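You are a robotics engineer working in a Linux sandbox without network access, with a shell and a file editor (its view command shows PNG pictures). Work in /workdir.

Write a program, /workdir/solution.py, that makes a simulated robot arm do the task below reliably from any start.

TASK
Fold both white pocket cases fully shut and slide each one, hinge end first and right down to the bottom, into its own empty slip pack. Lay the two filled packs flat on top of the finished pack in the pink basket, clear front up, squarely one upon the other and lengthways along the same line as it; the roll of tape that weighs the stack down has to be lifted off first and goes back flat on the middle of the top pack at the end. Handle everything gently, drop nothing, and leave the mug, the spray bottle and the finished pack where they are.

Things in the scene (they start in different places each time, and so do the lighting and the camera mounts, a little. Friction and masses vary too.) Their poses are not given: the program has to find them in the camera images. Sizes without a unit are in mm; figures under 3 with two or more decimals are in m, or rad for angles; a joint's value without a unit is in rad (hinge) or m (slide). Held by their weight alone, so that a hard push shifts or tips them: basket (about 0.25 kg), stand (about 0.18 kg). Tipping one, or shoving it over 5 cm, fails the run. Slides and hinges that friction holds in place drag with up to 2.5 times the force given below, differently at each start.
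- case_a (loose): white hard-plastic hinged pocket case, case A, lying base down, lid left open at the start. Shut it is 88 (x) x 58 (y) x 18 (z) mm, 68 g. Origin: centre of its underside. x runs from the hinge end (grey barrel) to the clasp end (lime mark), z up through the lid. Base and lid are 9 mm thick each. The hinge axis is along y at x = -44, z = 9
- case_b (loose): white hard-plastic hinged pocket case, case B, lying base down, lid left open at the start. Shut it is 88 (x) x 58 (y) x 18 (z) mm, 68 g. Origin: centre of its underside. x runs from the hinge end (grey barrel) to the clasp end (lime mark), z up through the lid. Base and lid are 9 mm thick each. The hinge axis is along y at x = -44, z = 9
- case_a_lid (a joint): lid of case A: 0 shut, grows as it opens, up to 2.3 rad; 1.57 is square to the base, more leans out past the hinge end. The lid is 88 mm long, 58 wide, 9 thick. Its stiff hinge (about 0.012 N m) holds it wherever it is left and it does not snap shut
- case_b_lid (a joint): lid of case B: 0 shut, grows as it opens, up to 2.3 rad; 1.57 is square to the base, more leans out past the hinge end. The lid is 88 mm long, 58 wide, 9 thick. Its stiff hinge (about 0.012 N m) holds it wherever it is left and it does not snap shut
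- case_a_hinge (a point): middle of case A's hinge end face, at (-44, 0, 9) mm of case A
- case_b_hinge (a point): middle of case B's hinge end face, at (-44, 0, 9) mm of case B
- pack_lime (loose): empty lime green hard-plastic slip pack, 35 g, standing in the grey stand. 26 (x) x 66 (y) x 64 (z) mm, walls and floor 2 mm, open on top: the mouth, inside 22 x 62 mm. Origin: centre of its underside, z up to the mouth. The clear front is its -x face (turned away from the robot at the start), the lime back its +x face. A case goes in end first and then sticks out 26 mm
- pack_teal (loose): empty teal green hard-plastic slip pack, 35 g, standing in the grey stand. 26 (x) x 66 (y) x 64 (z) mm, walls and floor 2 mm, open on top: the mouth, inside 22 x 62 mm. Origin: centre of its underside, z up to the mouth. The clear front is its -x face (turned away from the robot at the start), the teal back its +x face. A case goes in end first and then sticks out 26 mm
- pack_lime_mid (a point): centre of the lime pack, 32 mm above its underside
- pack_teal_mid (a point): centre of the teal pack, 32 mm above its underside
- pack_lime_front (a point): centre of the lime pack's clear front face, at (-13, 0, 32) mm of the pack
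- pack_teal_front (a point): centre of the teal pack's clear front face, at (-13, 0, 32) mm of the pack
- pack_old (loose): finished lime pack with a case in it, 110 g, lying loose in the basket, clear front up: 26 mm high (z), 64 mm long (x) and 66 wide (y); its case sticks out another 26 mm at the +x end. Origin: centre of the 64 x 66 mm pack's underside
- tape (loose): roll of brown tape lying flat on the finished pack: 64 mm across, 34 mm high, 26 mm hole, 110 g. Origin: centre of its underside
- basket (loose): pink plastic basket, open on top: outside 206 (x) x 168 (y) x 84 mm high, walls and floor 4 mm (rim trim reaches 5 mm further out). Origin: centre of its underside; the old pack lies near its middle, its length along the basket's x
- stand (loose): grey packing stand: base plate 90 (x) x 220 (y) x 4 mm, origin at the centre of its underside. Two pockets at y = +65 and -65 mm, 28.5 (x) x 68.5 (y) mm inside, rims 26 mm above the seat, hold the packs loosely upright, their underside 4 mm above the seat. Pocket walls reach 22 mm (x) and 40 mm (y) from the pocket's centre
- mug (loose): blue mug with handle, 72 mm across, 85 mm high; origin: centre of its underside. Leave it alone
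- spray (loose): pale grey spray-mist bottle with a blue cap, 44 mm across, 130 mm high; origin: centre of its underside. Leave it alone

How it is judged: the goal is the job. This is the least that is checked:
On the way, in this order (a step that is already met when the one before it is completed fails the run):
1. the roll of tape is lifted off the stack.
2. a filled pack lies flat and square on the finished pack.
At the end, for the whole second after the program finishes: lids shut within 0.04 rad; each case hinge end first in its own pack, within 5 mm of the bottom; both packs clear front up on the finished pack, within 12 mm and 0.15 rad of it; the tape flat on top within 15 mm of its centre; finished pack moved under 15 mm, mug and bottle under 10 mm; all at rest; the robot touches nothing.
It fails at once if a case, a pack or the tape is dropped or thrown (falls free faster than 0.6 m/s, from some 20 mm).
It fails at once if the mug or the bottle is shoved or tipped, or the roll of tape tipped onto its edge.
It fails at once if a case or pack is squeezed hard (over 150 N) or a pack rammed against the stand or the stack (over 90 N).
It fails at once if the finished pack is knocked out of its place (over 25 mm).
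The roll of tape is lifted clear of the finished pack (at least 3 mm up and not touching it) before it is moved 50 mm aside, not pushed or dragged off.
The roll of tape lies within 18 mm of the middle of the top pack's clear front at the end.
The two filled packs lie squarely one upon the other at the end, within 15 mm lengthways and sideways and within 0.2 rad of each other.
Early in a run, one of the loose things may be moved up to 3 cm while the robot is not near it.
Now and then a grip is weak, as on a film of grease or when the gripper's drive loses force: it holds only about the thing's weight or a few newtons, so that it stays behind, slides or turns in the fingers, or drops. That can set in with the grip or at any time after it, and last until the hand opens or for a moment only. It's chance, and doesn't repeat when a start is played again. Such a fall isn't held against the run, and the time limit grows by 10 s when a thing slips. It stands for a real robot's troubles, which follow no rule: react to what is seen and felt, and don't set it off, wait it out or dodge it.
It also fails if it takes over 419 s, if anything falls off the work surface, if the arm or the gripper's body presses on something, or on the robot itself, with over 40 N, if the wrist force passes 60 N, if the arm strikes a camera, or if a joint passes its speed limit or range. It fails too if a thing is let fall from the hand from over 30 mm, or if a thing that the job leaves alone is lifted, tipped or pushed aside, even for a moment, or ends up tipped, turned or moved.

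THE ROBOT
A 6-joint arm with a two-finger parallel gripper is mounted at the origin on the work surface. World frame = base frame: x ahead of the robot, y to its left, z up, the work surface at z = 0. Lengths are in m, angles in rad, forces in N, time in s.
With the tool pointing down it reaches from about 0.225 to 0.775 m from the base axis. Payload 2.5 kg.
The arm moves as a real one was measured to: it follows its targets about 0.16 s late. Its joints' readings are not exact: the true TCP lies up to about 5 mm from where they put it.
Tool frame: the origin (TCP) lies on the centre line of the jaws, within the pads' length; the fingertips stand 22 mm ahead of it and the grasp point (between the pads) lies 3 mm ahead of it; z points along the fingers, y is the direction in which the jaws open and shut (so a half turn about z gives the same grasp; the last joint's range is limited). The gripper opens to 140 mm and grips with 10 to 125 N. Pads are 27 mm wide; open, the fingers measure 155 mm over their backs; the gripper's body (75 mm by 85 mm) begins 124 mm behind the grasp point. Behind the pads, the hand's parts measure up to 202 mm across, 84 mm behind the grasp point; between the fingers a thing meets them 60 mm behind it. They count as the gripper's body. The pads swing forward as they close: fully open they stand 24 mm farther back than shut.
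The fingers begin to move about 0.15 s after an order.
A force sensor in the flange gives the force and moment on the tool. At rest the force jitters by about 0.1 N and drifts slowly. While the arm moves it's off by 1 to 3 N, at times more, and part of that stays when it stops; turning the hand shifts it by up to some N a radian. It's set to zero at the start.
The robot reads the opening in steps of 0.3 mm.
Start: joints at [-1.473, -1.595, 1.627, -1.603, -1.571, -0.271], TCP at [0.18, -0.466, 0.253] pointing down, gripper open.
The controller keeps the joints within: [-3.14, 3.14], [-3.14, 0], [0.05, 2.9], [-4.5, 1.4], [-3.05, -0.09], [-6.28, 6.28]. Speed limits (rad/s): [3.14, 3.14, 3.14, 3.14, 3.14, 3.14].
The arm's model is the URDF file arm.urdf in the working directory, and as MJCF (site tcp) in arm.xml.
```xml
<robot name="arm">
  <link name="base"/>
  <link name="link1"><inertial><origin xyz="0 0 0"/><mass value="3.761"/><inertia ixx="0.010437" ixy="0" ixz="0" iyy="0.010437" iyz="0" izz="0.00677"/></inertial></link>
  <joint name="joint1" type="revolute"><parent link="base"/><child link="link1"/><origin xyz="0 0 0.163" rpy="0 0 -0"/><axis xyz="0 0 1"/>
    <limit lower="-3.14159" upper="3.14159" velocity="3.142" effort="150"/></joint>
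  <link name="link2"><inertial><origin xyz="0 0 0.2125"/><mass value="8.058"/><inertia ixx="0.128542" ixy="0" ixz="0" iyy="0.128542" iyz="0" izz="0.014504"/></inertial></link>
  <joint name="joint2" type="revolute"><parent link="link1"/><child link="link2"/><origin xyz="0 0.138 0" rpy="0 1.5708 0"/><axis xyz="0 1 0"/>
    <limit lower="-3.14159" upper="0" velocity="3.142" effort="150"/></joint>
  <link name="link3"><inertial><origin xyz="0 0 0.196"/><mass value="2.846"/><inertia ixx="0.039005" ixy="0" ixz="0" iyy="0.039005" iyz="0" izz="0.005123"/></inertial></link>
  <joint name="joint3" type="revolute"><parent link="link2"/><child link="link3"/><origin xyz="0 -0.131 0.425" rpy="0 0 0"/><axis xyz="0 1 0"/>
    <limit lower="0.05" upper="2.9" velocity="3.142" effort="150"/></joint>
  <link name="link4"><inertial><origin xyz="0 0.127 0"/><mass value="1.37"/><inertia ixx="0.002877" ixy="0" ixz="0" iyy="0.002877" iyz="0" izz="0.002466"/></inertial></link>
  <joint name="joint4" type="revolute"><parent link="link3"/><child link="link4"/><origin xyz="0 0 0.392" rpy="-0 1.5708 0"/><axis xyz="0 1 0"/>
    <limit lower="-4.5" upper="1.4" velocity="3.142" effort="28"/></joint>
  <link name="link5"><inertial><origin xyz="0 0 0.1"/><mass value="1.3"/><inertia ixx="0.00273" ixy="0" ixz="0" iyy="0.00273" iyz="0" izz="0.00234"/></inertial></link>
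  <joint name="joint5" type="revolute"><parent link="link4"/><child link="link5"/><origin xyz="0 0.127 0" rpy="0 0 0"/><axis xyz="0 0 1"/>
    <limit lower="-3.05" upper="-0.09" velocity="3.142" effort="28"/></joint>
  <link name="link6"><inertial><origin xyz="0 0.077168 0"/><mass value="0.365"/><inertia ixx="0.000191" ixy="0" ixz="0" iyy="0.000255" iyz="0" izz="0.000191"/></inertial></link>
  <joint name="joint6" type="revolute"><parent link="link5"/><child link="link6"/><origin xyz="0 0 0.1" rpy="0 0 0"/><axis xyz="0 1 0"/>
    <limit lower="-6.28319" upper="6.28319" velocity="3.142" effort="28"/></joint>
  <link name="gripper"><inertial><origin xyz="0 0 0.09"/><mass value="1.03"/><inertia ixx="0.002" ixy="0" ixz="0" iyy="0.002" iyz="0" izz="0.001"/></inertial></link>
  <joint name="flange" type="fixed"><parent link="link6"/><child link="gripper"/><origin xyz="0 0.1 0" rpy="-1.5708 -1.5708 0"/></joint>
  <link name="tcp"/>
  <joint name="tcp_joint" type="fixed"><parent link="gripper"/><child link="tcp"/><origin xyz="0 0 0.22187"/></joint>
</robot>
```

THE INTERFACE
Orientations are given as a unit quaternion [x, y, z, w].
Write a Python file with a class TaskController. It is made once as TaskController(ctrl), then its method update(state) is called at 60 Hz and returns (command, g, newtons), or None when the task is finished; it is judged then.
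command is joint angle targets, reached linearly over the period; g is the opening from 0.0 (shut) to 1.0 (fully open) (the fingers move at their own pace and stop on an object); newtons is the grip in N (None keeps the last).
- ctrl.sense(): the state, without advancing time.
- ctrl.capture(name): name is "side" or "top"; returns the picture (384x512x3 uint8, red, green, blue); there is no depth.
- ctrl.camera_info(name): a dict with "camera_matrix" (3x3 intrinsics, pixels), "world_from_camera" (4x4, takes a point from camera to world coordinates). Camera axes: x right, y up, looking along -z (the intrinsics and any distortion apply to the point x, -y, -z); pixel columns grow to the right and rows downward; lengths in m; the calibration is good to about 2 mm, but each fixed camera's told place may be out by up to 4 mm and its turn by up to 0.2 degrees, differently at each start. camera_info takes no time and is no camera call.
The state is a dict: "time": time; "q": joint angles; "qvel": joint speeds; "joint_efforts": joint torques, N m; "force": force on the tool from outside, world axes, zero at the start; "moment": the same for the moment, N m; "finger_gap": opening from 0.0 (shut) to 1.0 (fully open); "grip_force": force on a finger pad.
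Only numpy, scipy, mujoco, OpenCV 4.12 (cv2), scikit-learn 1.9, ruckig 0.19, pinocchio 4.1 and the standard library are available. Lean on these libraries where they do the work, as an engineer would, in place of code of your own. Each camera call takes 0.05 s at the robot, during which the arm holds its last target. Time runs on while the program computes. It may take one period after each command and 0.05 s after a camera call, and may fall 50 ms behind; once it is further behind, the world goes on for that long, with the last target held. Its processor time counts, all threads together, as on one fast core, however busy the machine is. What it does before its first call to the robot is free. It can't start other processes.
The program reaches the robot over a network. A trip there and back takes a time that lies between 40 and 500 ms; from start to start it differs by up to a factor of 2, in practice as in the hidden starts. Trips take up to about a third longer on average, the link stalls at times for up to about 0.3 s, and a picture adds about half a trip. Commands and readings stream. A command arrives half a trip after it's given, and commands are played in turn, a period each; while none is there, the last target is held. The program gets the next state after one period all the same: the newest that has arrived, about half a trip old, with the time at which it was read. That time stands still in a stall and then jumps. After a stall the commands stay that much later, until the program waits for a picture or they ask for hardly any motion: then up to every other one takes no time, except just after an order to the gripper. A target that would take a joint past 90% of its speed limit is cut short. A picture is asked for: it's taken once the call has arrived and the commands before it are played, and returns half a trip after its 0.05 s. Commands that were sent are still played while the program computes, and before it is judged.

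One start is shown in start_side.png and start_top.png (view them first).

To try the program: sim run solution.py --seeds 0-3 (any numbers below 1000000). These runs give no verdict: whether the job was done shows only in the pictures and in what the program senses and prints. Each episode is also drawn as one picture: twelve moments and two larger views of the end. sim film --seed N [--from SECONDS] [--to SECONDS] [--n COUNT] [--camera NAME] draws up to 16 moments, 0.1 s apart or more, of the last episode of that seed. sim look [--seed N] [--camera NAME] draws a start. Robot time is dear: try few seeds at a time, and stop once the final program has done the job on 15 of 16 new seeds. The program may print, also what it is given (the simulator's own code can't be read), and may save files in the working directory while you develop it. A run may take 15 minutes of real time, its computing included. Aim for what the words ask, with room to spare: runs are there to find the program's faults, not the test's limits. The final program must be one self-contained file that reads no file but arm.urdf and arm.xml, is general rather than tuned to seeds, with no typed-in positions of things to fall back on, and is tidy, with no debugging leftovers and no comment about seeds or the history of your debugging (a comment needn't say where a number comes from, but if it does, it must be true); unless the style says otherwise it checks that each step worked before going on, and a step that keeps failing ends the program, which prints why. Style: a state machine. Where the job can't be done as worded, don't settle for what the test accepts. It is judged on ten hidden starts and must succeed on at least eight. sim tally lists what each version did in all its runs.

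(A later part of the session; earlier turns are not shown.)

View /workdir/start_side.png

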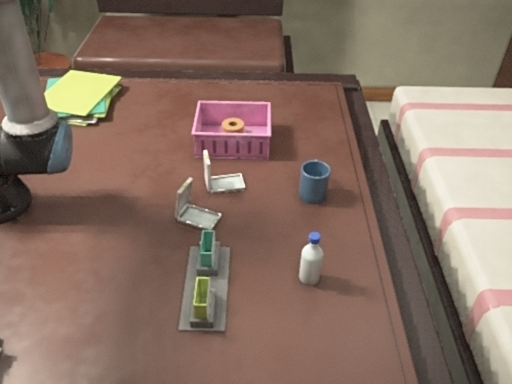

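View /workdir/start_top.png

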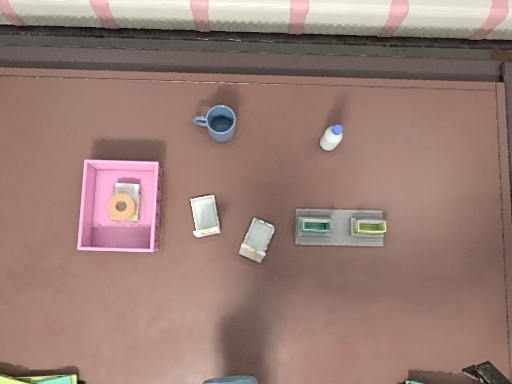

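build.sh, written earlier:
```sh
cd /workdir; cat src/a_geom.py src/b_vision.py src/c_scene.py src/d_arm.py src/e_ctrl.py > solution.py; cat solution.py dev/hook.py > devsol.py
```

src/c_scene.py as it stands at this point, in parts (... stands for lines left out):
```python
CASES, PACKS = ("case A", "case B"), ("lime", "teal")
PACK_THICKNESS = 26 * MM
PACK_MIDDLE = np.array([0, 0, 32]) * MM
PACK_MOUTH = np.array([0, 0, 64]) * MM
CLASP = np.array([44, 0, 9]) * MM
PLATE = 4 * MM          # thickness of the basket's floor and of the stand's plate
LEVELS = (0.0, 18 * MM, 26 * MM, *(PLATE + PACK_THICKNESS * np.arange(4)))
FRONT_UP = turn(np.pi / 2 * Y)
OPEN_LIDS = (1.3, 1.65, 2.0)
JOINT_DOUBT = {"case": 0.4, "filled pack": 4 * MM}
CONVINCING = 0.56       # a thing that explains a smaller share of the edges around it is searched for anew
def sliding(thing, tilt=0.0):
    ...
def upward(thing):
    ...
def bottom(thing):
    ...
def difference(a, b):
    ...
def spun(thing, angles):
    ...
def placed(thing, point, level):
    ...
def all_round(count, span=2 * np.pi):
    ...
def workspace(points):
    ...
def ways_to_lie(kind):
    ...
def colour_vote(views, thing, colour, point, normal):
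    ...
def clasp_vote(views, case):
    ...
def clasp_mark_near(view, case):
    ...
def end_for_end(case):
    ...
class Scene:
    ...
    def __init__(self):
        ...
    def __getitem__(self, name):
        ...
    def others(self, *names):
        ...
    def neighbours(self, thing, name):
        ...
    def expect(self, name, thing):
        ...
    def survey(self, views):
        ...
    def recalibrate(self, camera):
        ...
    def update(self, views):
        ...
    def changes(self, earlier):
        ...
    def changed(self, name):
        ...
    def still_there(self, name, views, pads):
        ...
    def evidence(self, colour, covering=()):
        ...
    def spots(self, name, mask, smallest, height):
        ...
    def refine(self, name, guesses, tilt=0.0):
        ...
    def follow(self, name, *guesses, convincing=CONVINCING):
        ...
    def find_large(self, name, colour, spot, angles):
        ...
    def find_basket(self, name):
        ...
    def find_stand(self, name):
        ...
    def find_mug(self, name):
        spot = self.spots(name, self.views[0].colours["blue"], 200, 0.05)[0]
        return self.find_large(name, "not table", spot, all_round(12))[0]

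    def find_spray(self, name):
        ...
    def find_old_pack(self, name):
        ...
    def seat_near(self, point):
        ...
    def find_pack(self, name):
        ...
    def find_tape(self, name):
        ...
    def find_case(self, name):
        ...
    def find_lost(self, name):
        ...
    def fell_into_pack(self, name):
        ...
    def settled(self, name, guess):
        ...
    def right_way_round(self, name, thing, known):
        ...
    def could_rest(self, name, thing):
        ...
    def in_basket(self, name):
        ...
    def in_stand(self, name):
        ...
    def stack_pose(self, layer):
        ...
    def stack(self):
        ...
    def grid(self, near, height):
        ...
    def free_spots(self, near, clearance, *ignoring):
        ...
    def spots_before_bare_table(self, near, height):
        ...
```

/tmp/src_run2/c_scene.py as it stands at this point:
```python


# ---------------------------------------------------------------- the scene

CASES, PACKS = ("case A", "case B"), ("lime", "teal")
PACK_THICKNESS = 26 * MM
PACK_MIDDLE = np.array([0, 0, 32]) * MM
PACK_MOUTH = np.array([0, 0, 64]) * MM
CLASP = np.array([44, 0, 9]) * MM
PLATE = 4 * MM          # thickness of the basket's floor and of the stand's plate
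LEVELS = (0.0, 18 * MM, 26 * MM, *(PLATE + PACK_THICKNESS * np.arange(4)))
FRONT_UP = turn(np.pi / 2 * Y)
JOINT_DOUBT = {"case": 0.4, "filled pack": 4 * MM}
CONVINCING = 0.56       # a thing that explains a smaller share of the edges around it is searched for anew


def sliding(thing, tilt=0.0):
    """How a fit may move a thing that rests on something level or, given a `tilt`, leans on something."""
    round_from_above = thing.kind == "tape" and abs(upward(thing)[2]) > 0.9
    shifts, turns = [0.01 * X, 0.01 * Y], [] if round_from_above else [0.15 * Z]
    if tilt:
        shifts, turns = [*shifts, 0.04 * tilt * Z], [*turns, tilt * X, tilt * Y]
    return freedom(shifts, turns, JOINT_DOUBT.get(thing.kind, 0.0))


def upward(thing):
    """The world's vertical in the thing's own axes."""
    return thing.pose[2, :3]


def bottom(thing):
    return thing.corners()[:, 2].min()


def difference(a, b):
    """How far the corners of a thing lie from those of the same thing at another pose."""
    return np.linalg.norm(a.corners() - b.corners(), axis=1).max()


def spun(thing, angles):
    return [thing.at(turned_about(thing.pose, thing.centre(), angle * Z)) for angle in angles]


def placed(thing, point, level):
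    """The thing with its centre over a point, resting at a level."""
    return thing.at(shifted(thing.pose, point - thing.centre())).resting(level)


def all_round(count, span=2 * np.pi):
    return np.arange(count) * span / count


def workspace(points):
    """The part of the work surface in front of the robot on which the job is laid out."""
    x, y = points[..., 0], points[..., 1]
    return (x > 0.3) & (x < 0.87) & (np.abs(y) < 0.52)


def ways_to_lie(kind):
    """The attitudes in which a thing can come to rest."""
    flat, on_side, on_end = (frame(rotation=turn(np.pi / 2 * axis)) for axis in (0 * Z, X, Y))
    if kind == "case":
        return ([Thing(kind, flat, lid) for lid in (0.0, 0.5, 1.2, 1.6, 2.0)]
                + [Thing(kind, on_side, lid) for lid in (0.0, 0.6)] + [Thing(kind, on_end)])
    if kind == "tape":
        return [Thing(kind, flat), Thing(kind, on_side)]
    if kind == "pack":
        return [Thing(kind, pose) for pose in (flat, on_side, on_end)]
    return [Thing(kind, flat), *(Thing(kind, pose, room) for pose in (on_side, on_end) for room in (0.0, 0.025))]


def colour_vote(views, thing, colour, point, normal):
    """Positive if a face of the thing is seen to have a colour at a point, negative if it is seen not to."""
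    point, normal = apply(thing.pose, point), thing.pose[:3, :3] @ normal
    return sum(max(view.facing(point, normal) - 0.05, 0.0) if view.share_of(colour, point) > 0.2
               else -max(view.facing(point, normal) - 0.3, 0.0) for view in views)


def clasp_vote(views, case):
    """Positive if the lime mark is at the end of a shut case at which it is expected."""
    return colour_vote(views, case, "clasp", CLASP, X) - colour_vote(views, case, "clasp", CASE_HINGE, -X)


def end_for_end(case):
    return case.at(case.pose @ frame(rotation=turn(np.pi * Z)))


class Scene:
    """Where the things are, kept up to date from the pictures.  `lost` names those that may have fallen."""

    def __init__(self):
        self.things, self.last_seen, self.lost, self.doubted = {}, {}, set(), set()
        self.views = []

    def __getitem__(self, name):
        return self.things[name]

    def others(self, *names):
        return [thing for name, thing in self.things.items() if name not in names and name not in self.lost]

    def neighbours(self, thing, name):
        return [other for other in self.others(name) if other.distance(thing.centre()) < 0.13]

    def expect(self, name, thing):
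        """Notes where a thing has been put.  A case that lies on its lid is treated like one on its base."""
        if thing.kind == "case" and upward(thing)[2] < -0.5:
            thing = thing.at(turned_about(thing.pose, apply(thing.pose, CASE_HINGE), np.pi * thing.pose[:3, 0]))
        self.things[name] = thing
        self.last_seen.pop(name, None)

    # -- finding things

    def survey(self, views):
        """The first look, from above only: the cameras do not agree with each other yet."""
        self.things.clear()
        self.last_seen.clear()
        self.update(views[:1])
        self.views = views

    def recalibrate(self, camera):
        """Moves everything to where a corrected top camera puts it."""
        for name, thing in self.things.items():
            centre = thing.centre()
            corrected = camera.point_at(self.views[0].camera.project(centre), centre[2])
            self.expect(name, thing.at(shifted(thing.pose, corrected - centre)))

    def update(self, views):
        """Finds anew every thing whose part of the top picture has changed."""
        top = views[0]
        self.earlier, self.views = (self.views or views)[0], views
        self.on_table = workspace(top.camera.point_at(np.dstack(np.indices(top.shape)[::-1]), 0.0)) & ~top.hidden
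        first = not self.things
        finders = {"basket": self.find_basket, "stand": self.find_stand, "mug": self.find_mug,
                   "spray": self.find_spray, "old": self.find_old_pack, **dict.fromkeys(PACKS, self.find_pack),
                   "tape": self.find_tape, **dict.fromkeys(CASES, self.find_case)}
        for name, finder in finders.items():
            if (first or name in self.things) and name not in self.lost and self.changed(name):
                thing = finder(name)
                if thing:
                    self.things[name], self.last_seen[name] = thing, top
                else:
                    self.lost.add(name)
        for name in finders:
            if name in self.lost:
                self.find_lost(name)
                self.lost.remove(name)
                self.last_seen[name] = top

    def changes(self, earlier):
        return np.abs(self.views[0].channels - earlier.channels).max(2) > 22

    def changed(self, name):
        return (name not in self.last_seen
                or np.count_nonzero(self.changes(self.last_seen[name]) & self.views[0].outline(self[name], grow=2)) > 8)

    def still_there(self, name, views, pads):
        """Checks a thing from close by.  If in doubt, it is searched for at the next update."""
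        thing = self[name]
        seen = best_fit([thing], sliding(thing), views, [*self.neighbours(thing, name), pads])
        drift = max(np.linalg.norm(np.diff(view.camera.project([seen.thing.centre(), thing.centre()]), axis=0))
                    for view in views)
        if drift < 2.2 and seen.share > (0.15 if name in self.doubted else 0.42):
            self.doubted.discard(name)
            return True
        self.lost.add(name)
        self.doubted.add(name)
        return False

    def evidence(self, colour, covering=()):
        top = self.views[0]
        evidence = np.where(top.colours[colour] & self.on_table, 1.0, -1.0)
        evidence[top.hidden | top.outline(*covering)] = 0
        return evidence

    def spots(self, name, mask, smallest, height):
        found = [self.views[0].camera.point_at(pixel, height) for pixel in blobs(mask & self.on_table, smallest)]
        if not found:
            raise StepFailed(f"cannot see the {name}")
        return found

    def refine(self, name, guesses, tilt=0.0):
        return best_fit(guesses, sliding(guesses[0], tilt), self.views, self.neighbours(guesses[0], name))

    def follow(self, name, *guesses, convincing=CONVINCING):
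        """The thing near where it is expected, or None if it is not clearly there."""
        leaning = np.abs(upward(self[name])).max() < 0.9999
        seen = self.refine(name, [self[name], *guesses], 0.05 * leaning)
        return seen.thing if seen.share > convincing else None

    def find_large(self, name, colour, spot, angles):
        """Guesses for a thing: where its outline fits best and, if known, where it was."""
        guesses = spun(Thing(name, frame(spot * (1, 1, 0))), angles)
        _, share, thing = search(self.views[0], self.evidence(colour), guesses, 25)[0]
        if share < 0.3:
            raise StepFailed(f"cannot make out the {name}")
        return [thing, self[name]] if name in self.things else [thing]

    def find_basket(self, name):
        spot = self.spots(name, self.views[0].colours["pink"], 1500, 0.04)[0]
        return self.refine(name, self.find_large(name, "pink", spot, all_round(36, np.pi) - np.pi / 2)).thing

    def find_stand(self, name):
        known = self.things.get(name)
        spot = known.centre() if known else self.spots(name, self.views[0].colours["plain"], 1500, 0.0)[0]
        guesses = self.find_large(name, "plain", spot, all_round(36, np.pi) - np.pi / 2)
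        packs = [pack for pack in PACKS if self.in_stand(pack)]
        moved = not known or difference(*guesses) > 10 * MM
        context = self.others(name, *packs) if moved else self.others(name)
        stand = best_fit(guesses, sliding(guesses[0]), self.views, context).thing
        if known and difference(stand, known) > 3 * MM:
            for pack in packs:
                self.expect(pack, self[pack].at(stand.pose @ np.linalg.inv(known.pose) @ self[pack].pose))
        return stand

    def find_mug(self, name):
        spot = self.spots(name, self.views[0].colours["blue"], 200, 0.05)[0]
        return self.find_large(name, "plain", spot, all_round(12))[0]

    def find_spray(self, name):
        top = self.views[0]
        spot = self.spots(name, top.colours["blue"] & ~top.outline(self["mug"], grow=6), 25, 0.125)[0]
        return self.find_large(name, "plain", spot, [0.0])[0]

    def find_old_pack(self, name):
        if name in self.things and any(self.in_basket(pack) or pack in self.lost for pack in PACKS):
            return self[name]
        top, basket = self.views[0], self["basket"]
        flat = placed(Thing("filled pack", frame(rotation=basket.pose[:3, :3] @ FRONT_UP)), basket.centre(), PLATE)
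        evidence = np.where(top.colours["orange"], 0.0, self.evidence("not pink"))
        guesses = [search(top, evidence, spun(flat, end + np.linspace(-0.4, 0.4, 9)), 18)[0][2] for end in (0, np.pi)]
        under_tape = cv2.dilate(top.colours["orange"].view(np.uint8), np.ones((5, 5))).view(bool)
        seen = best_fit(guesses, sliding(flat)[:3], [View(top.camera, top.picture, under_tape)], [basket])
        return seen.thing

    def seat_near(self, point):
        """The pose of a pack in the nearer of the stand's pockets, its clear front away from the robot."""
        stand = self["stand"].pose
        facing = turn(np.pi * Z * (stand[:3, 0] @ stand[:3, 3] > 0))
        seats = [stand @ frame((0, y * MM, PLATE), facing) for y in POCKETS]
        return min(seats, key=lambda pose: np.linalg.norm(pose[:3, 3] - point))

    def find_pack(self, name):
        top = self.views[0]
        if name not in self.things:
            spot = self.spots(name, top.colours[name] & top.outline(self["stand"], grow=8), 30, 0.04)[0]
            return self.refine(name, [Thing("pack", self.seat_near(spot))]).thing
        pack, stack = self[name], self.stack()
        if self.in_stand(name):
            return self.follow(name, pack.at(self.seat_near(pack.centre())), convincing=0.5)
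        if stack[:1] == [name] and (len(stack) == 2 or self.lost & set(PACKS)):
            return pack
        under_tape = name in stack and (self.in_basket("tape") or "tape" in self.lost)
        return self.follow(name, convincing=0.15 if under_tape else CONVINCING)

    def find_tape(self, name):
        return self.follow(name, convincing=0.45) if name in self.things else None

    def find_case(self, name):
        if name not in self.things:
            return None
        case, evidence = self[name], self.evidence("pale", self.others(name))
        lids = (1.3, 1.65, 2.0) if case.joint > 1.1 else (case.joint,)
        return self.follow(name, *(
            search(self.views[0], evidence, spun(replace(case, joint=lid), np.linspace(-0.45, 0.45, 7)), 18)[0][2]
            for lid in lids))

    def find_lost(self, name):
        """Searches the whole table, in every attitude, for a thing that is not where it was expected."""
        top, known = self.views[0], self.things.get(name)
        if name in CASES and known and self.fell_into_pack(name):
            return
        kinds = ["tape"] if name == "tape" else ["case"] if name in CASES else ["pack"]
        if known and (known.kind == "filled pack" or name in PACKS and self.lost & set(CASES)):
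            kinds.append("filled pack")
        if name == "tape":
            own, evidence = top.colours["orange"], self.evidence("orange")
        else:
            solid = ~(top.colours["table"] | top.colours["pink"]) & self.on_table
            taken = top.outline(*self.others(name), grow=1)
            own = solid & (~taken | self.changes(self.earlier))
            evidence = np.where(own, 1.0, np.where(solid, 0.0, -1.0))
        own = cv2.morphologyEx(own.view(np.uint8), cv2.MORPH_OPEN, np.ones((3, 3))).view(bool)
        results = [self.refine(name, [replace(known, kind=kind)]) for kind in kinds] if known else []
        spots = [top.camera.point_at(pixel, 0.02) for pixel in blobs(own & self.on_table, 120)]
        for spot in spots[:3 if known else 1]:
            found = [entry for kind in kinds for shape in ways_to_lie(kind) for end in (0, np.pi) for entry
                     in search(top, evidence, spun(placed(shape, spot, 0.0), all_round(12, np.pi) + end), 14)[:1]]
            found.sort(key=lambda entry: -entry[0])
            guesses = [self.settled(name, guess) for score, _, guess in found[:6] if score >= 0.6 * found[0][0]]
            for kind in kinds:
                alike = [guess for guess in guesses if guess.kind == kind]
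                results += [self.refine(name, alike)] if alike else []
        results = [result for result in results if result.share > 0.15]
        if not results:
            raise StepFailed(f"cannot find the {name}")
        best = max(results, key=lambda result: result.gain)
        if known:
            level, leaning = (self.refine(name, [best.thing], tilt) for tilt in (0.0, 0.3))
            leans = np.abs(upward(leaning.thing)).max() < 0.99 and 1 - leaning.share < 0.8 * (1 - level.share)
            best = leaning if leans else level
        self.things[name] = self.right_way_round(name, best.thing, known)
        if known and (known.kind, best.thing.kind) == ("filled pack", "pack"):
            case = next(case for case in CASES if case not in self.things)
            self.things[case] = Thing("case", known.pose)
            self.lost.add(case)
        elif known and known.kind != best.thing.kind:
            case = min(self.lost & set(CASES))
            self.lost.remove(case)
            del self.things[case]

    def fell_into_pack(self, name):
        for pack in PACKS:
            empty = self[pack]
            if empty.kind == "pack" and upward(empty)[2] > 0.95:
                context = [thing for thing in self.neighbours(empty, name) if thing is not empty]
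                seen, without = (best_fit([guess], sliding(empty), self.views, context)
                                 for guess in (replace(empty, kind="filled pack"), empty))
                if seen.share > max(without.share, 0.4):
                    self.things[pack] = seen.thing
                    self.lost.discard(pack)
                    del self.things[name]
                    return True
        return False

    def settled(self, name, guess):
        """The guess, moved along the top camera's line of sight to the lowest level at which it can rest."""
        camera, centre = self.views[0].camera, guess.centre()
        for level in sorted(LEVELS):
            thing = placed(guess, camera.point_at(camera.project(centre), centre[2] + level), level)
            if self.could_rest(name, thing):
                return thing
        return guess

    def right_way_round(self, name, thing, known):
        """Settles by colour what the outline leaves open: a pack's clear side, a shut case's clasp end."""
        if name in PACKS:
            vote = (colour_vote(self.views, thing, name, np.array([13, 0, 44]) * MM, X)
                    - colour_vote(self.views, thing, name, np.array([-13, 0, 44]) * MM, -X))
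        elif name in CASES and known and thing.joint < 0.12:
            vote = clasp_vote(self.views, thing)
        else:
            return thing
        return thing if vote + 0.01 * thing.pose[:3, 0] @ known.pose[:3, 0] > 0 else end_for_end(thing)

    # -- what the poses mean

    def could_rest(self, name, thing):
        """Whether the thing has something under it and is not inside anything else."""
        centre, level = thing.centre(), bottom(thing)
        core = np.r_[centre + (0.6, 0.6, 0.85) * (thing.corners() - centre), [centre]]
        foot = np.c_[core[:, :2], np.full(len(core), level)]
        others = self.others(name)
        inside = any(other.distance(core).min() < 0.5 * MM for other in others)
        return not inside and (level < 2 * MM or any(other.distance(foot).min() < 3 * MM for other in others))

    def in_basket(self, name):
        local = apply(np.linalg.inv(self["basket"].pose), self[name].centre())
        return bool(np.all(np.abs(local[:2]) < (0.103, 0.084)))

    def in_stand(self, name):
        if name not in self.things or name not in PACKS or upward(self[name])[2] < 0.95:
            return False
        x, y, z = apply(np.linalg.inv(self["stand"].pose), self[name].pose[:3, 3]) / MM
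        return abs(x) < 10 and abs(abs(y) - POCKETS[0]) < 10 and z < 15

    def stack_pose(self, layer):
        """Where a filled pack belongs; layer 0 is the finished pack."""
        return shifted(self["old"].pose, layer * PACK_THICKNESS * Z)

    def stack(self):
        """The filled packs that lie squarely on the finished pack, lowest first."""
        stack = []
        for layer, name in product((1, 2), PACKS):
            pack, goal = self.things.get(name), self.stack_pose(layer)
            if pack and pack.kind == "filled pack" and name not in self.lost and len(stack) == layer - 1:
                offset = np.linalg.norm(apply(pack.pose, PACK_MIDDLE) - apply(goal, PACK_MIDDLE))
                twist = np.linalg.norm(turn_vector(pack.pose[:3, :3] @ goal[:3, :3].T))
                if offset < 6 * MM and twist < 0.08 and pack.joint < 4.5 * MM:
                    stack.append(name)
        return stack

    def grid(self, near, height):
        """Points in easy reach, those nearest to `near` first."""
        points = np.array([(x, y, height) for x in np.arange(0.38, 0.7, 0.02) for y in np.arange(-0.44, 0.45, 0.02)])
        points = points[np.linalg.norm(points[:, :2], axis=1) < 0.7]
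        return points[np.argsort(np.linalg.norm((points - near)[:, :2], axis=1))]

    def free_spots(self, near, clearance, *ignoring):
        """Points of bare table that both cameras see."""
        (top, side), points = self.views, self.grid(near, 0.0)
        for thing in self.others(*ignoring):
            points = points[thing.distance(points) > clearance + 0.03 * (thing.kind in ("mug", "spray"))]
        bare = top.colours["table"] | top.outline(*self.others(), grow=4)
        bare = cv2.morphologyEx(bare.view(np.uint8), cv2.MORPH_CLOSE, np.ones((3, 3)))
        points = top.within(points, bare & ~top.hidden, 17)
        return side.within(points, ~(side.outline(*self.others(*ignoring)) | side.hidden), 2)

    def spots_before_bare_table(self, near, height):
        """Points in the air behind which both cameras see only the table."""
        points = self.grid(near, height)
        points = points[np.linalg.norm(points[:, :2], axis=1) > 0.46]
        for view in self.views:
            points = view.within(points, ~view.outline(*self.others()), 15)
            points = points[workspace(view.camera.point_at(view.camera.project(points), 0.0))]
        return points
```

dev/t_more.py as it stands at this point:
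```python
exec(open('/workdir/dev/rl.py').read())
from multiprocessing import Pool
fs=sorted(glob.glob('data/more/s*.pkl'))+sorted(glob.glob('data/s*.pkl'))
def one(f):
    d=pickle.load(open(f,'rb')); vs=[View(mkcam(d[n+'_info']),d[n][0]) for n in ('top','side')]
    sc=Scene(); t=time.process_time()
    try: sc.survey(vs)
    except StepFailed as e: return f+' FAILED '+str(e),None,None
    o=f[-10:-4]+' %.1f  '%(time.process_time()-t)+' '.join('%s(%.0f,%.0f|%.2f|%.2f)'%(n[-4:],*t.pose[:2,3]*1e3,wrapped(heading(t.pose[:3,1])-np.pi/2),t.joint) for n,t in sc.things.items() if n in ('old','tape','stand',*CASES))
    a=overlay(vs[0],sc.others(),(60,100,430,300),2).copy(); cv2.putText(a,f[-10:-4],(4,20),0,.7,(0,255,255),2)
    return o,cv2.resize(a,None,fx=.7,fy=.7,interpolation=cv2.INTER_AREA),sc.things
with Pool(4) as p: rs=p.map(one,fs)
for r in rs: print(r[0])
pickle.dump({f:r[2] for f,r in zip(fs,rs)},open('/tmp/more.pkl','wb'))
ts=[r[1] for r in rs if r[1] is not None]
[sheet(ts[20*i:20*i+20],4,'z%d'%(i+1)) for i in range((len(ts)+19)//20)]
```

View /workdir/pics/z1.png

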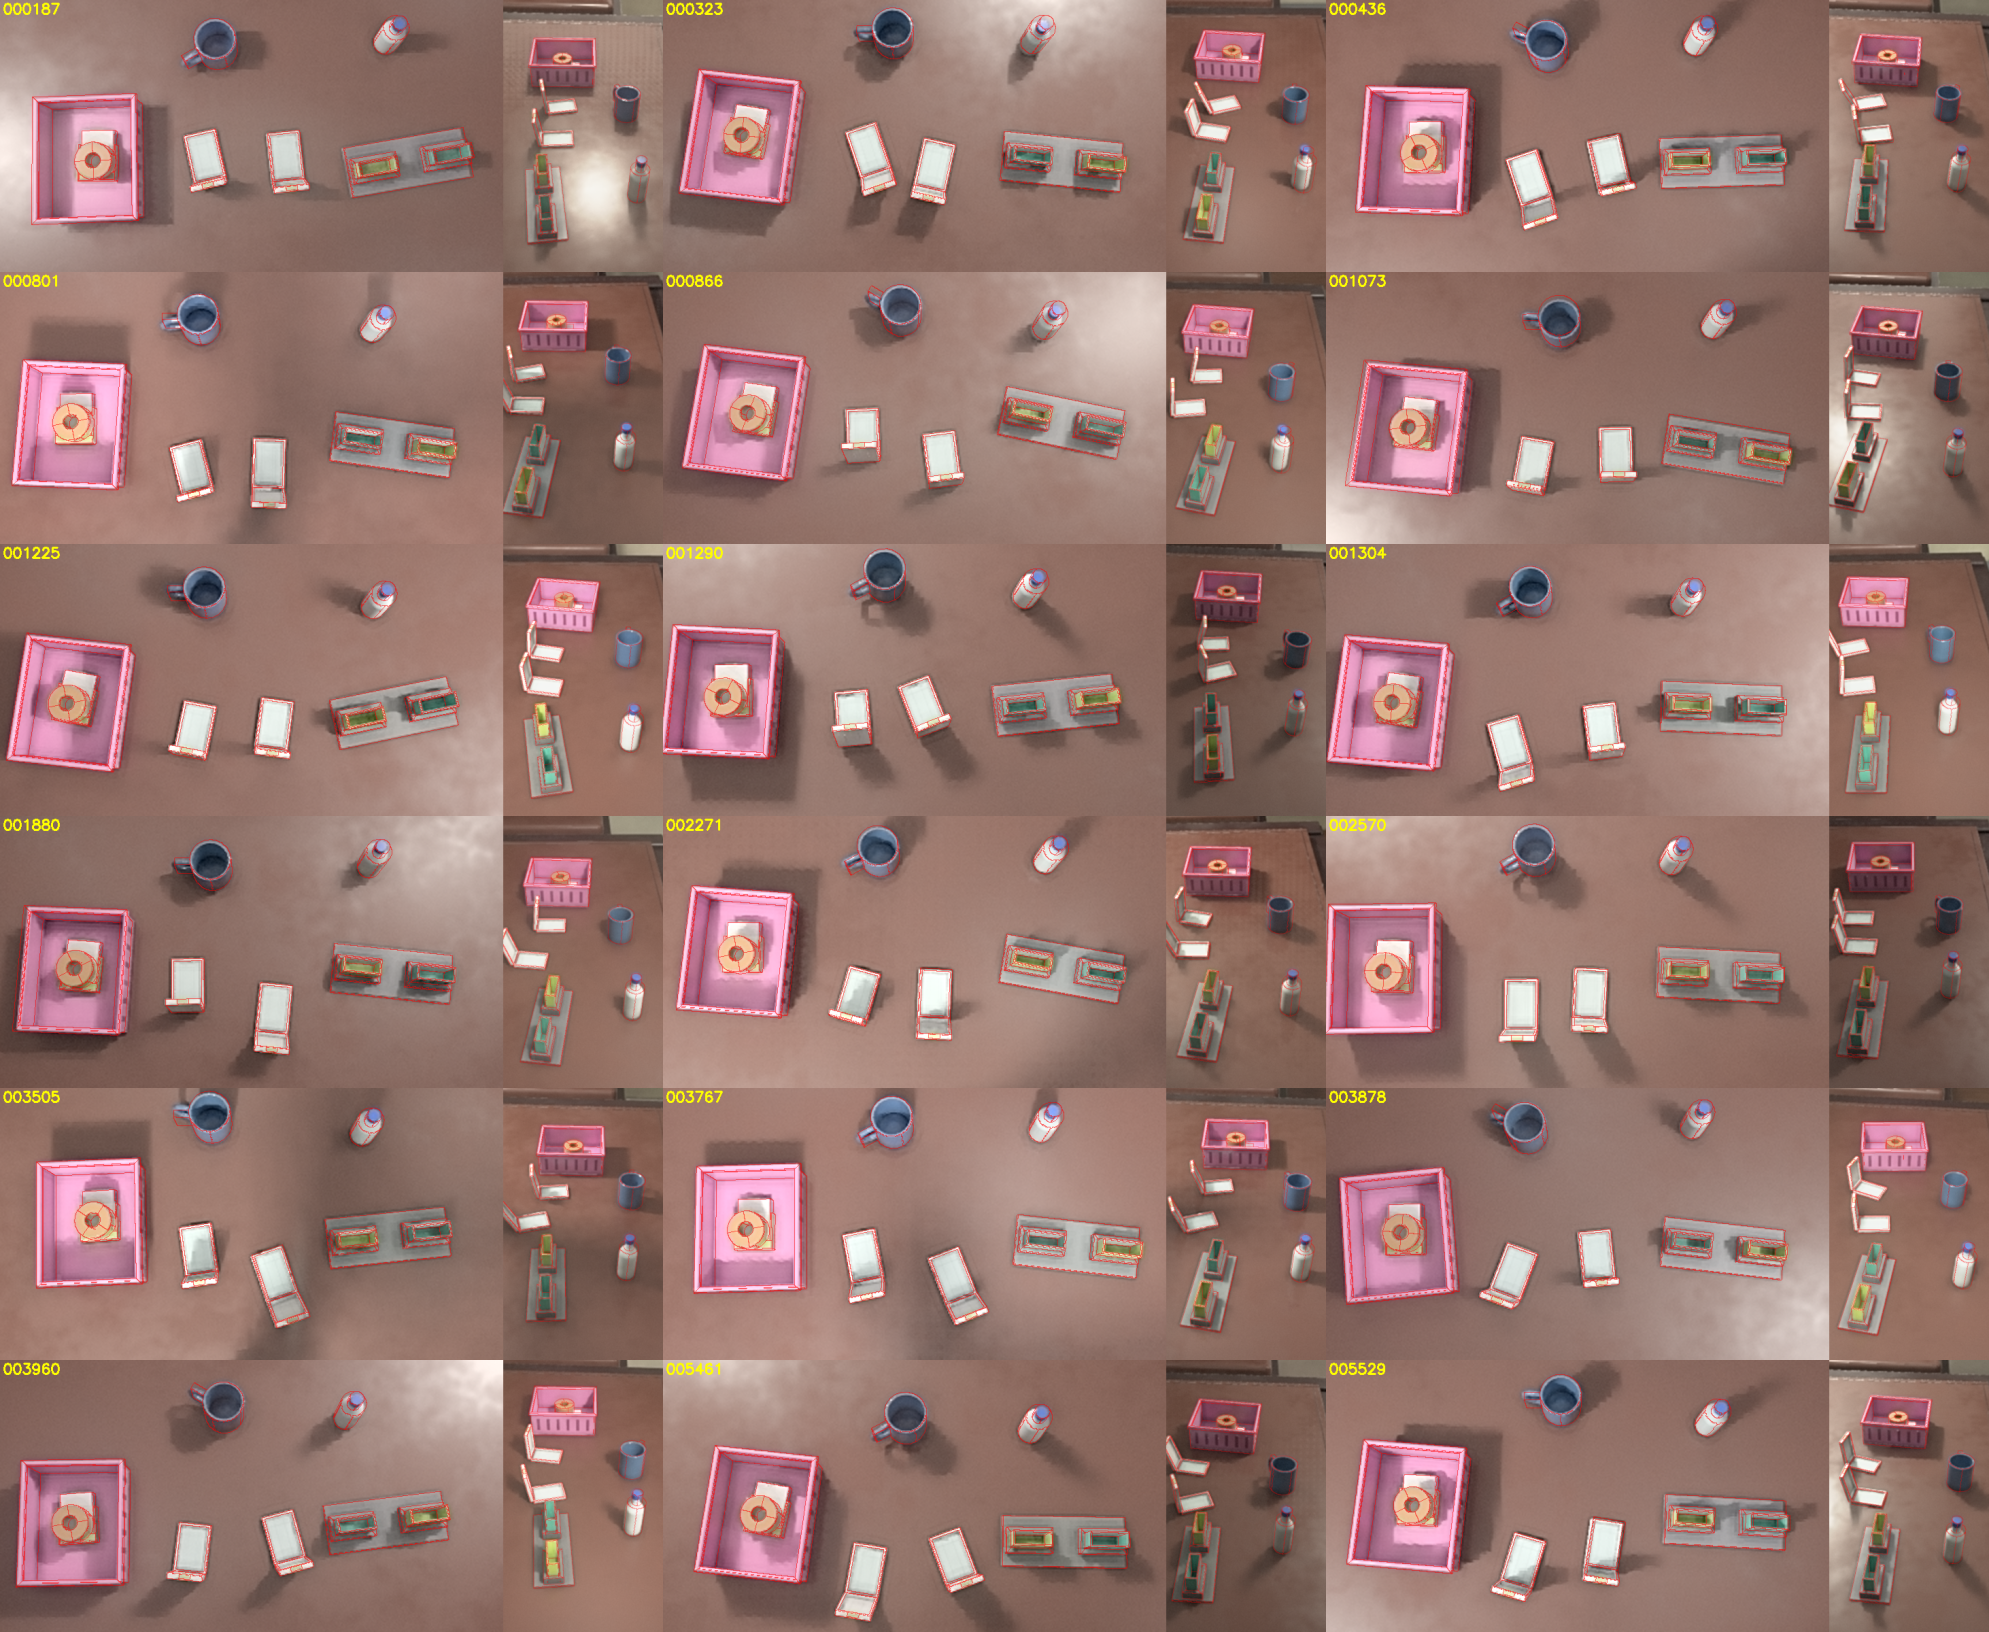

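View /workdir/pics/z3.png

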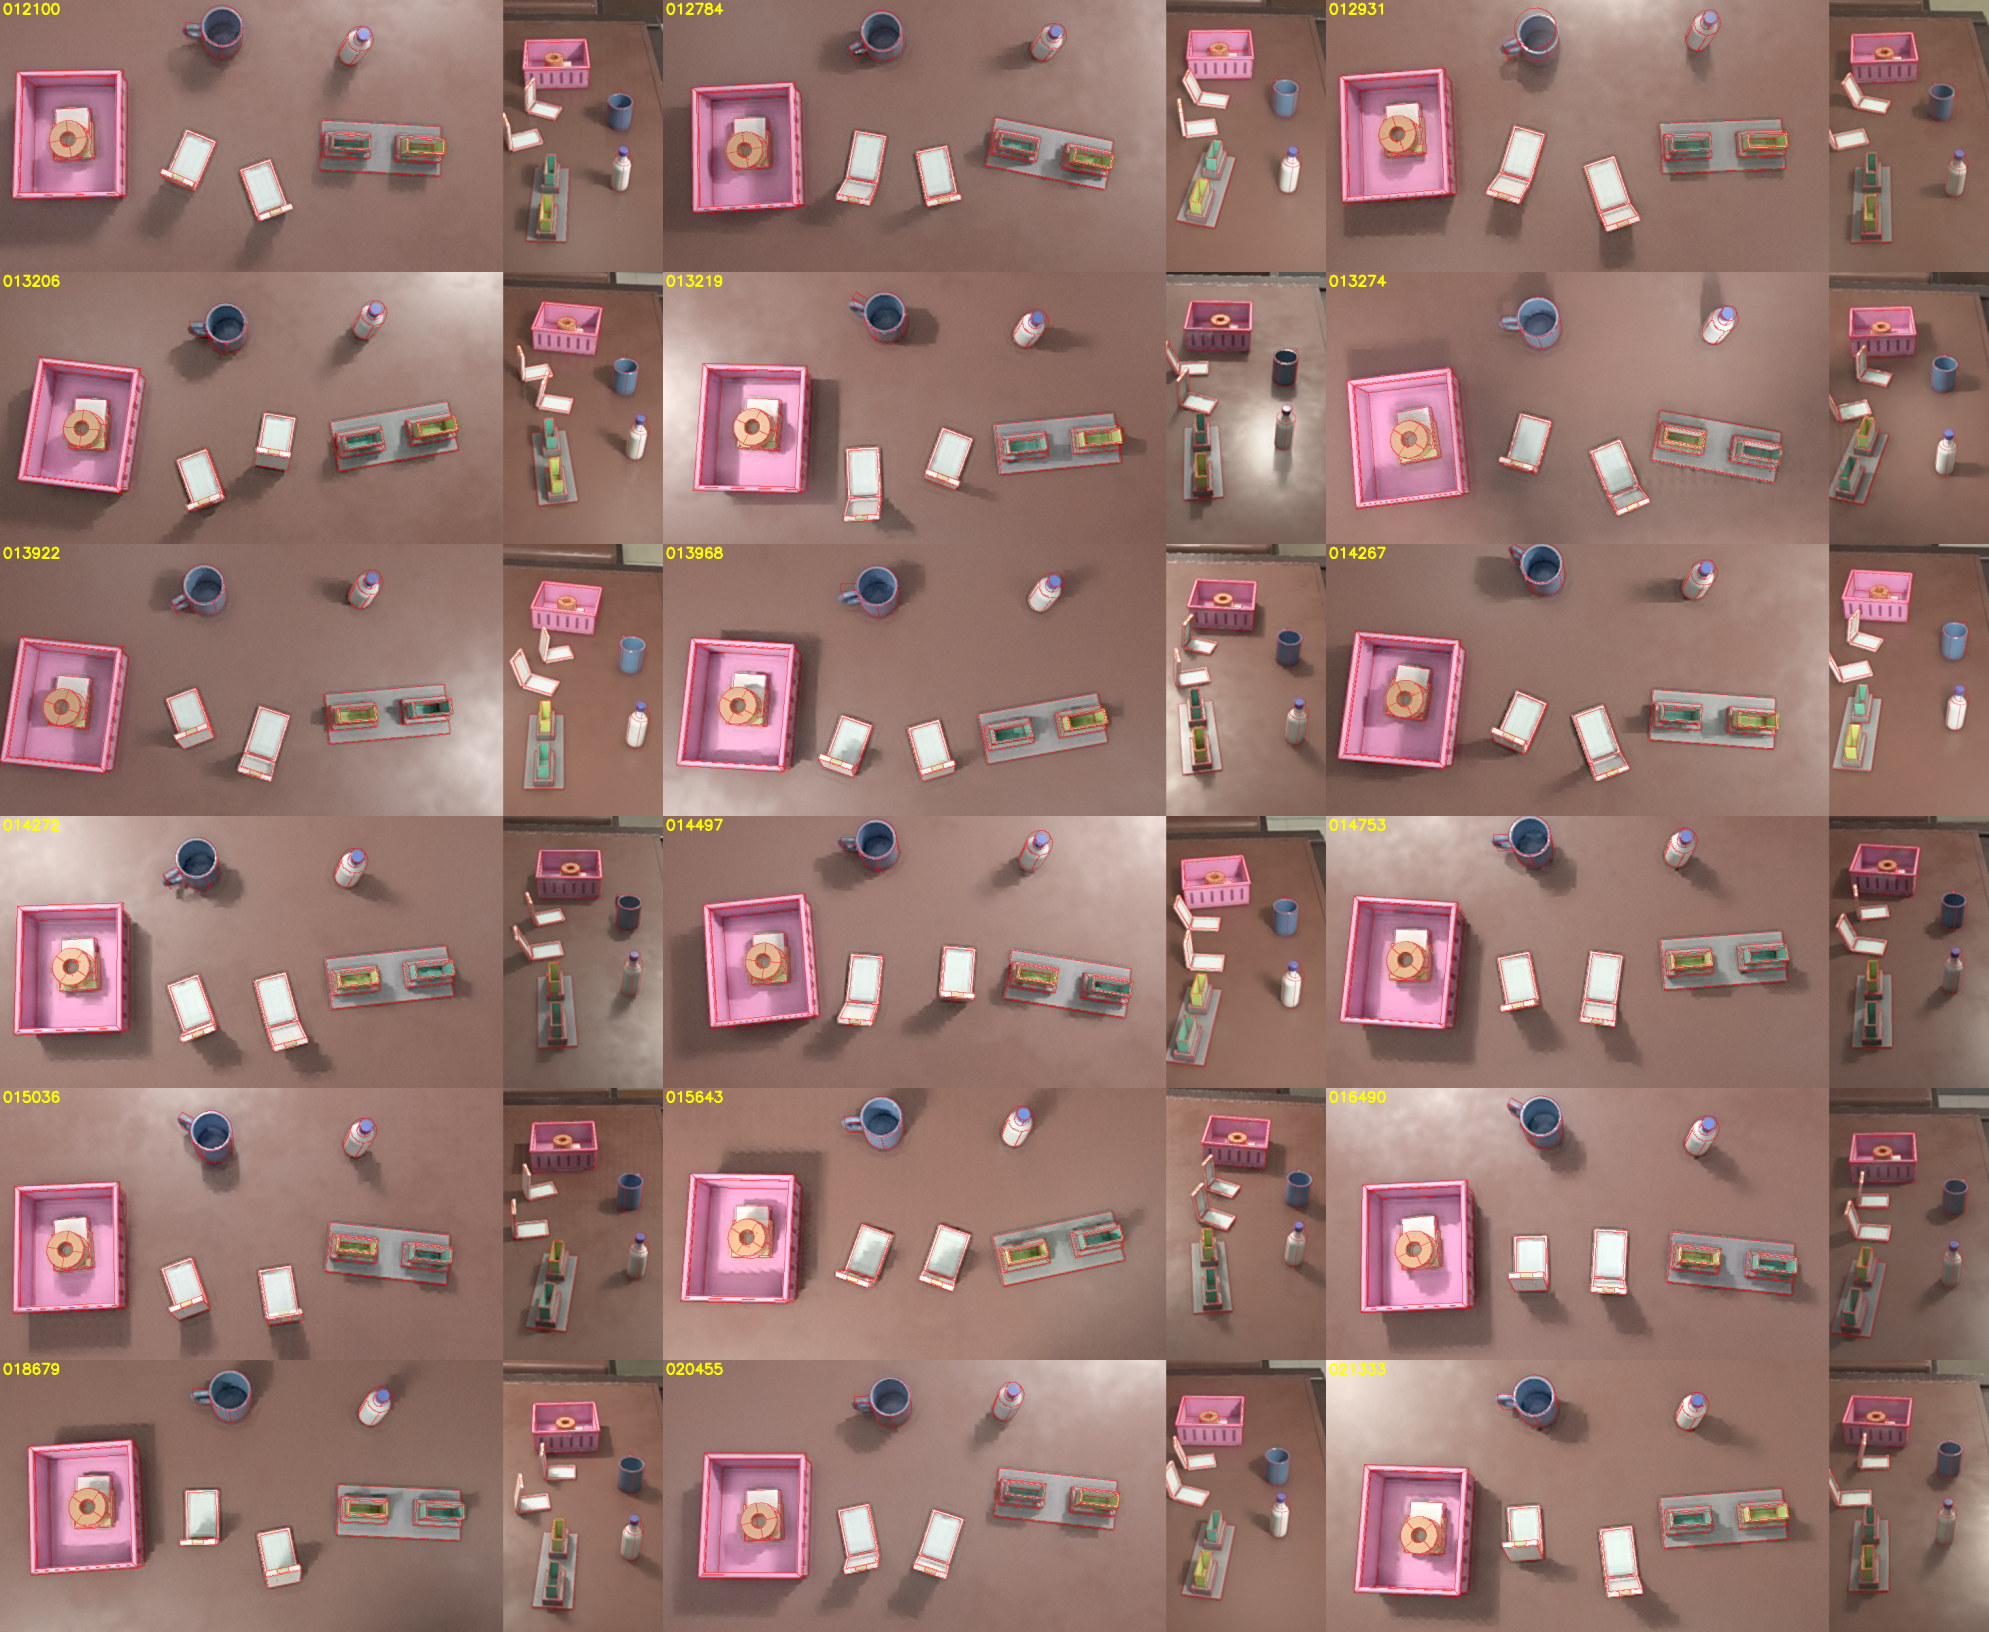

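```bash
cd /workdir && cp /tmp/more.pkl /tmp/more_old.pkl && python - <<'EOF'
exec(open('dev/ed.py').read())
c='c_scene.py'
sub(c,'''        return self.find_large(name, "not table", spot, all_round(12))[0]''','''        return self.refine(name, self.find_large(name, "not table", spot, all_round(12))[:1]).thing''')
sub(c,'''        return self.follow(name, convincing=0.45) if name in self.things else None''','''        if name not in self.things:
            return None
        _, share, guess = search(self.views[0], self.evidence("orange"), [self[name]], 18)[0]
        return self.follow(name, guess, convincing=0.3 if share > 0.3 else 0.45)''')
EOF
sh build.sh; OMP_NUM_THREADS=1 python dev/t_more.py > /tmp/more.txt; grep -c . /tmp/more.txt; grep FAIL /tmp/more.txt; OMP_NUM_THREADS=1 python - <<'EOF'
exec(open('/workdir/dev/rl.py').read())
A=pickle.load(open('/tmp/more_old.pkl','rb')); B=pickle.load(open('/tmp/more.pkl','rb')); tiles=[]; o=[]
for f in B:
    d=pickle.load(open(f,'rb')); v=View(mkcam(d['top_info']),d['top'][0]); sc=Scene(); sc.views=[v]; sc.on_table=np.ones(v.shape,bool)
    o.append((np.linalg.norm((A[f]['mug'].pose-B[f]['mug'].pose)[:3,3])*1e3,f,search(v,sc.evidence('orange'),[B[f]['tape']],18)[0][1]))
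o.sort(reverse=True); print([round(x[0]) for x in o]); print(sorted(round(x[2],2) for x in o))
for _,f,_ in o[:8]:
    d=pickle.load(open(f,'rb')); v=View(mkcam(d['top_info']),d['top'][0])
    tiles+=[tile(v,[X_[f]['mug']],B[f]['mug'].centre(),36,5) for X_ in (A,B)]
sheet(tiles,4)
EOF
```

View /workdir/pics/z1.png

```text
76
[9, 7, 7, 6, 6, 6, 6, 5, 5, 5, 4, 4, 4, 4, 4, 4, 4, 4, 4, 3, 3, 3, 3, 3, 3, 3, 3, 3, 3, 3, 3, 3, 3, 3, 3, 3, 3, 3, 3, 3, 2, 2, 2, 2, 2, 2, 2, 2, 2, 2, 2, 2, 2, 2, 2, 2, 1, 1, 1, 1, 1, 1, 1, 1, 1, 1, 1, 1, 1, 1, 1, 1, 0, 0, 0, 0]
[np.float32(0.54), np.float32(0.54), np.float32(0.55), np.float32(0.55), np.float32(0.56), np.float32(0.56), np.float32(0.58), np.float32(0.58), np.float32(0.58), np.float32(0.58), np.float32(0.58), np.float32(0.6), np.float32(0.6), np.float32(0.6), np.float32(0.6), np.float32(0.6), np.float32(0.61), np.float32(0.61), np.float32(0.61), np.float32(0.61), np.float32(0.61), np.float32(0.61), np.float32(0.61), np.float32(0.61), np.float32(0.62), np.float32(0.62), np.float32(0.62), np.float32(0.62), np.float32(0.62), np.float32(0.62), np.float32(0.62), np.float32(0.63), np.float32(0.63), np.float32(0.63), np.float32(0.64), np.float32(0.65), np.float32(0.65), np.float32(0.65), np.float32(0.65), np.float32(0.66), np.float32(0.66), np.float32(0.66), np.float32(0.67), np.float32(0.67), np.float32(0.67), np.float32(0.68), np.float32(0.68), np.float32(0.68), np.float32(0.68), np.float32(0.69), np.float32(0.69), np.float32(0.69), np.float32(0.69), np.float32(0.7), np.float32(0.7), np.float32(0.7), np.float32(0.7), np.float32(0.72), np.float32(0.72), np.float32(0.72), np.float32(0.72), np.float32(0.73), np.float32(0.73), np.float32(0.74), np.float32(0.74), np.float32(0.74), np.float32(0.75), np.float32(0.75), np.float32(0.76), np.float32(0.76), np.float32(0.77), np.float32(0.79), np.float32(0.82), np.float32(0.84), np.float32(0.85), np.float32(0.85)]
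```

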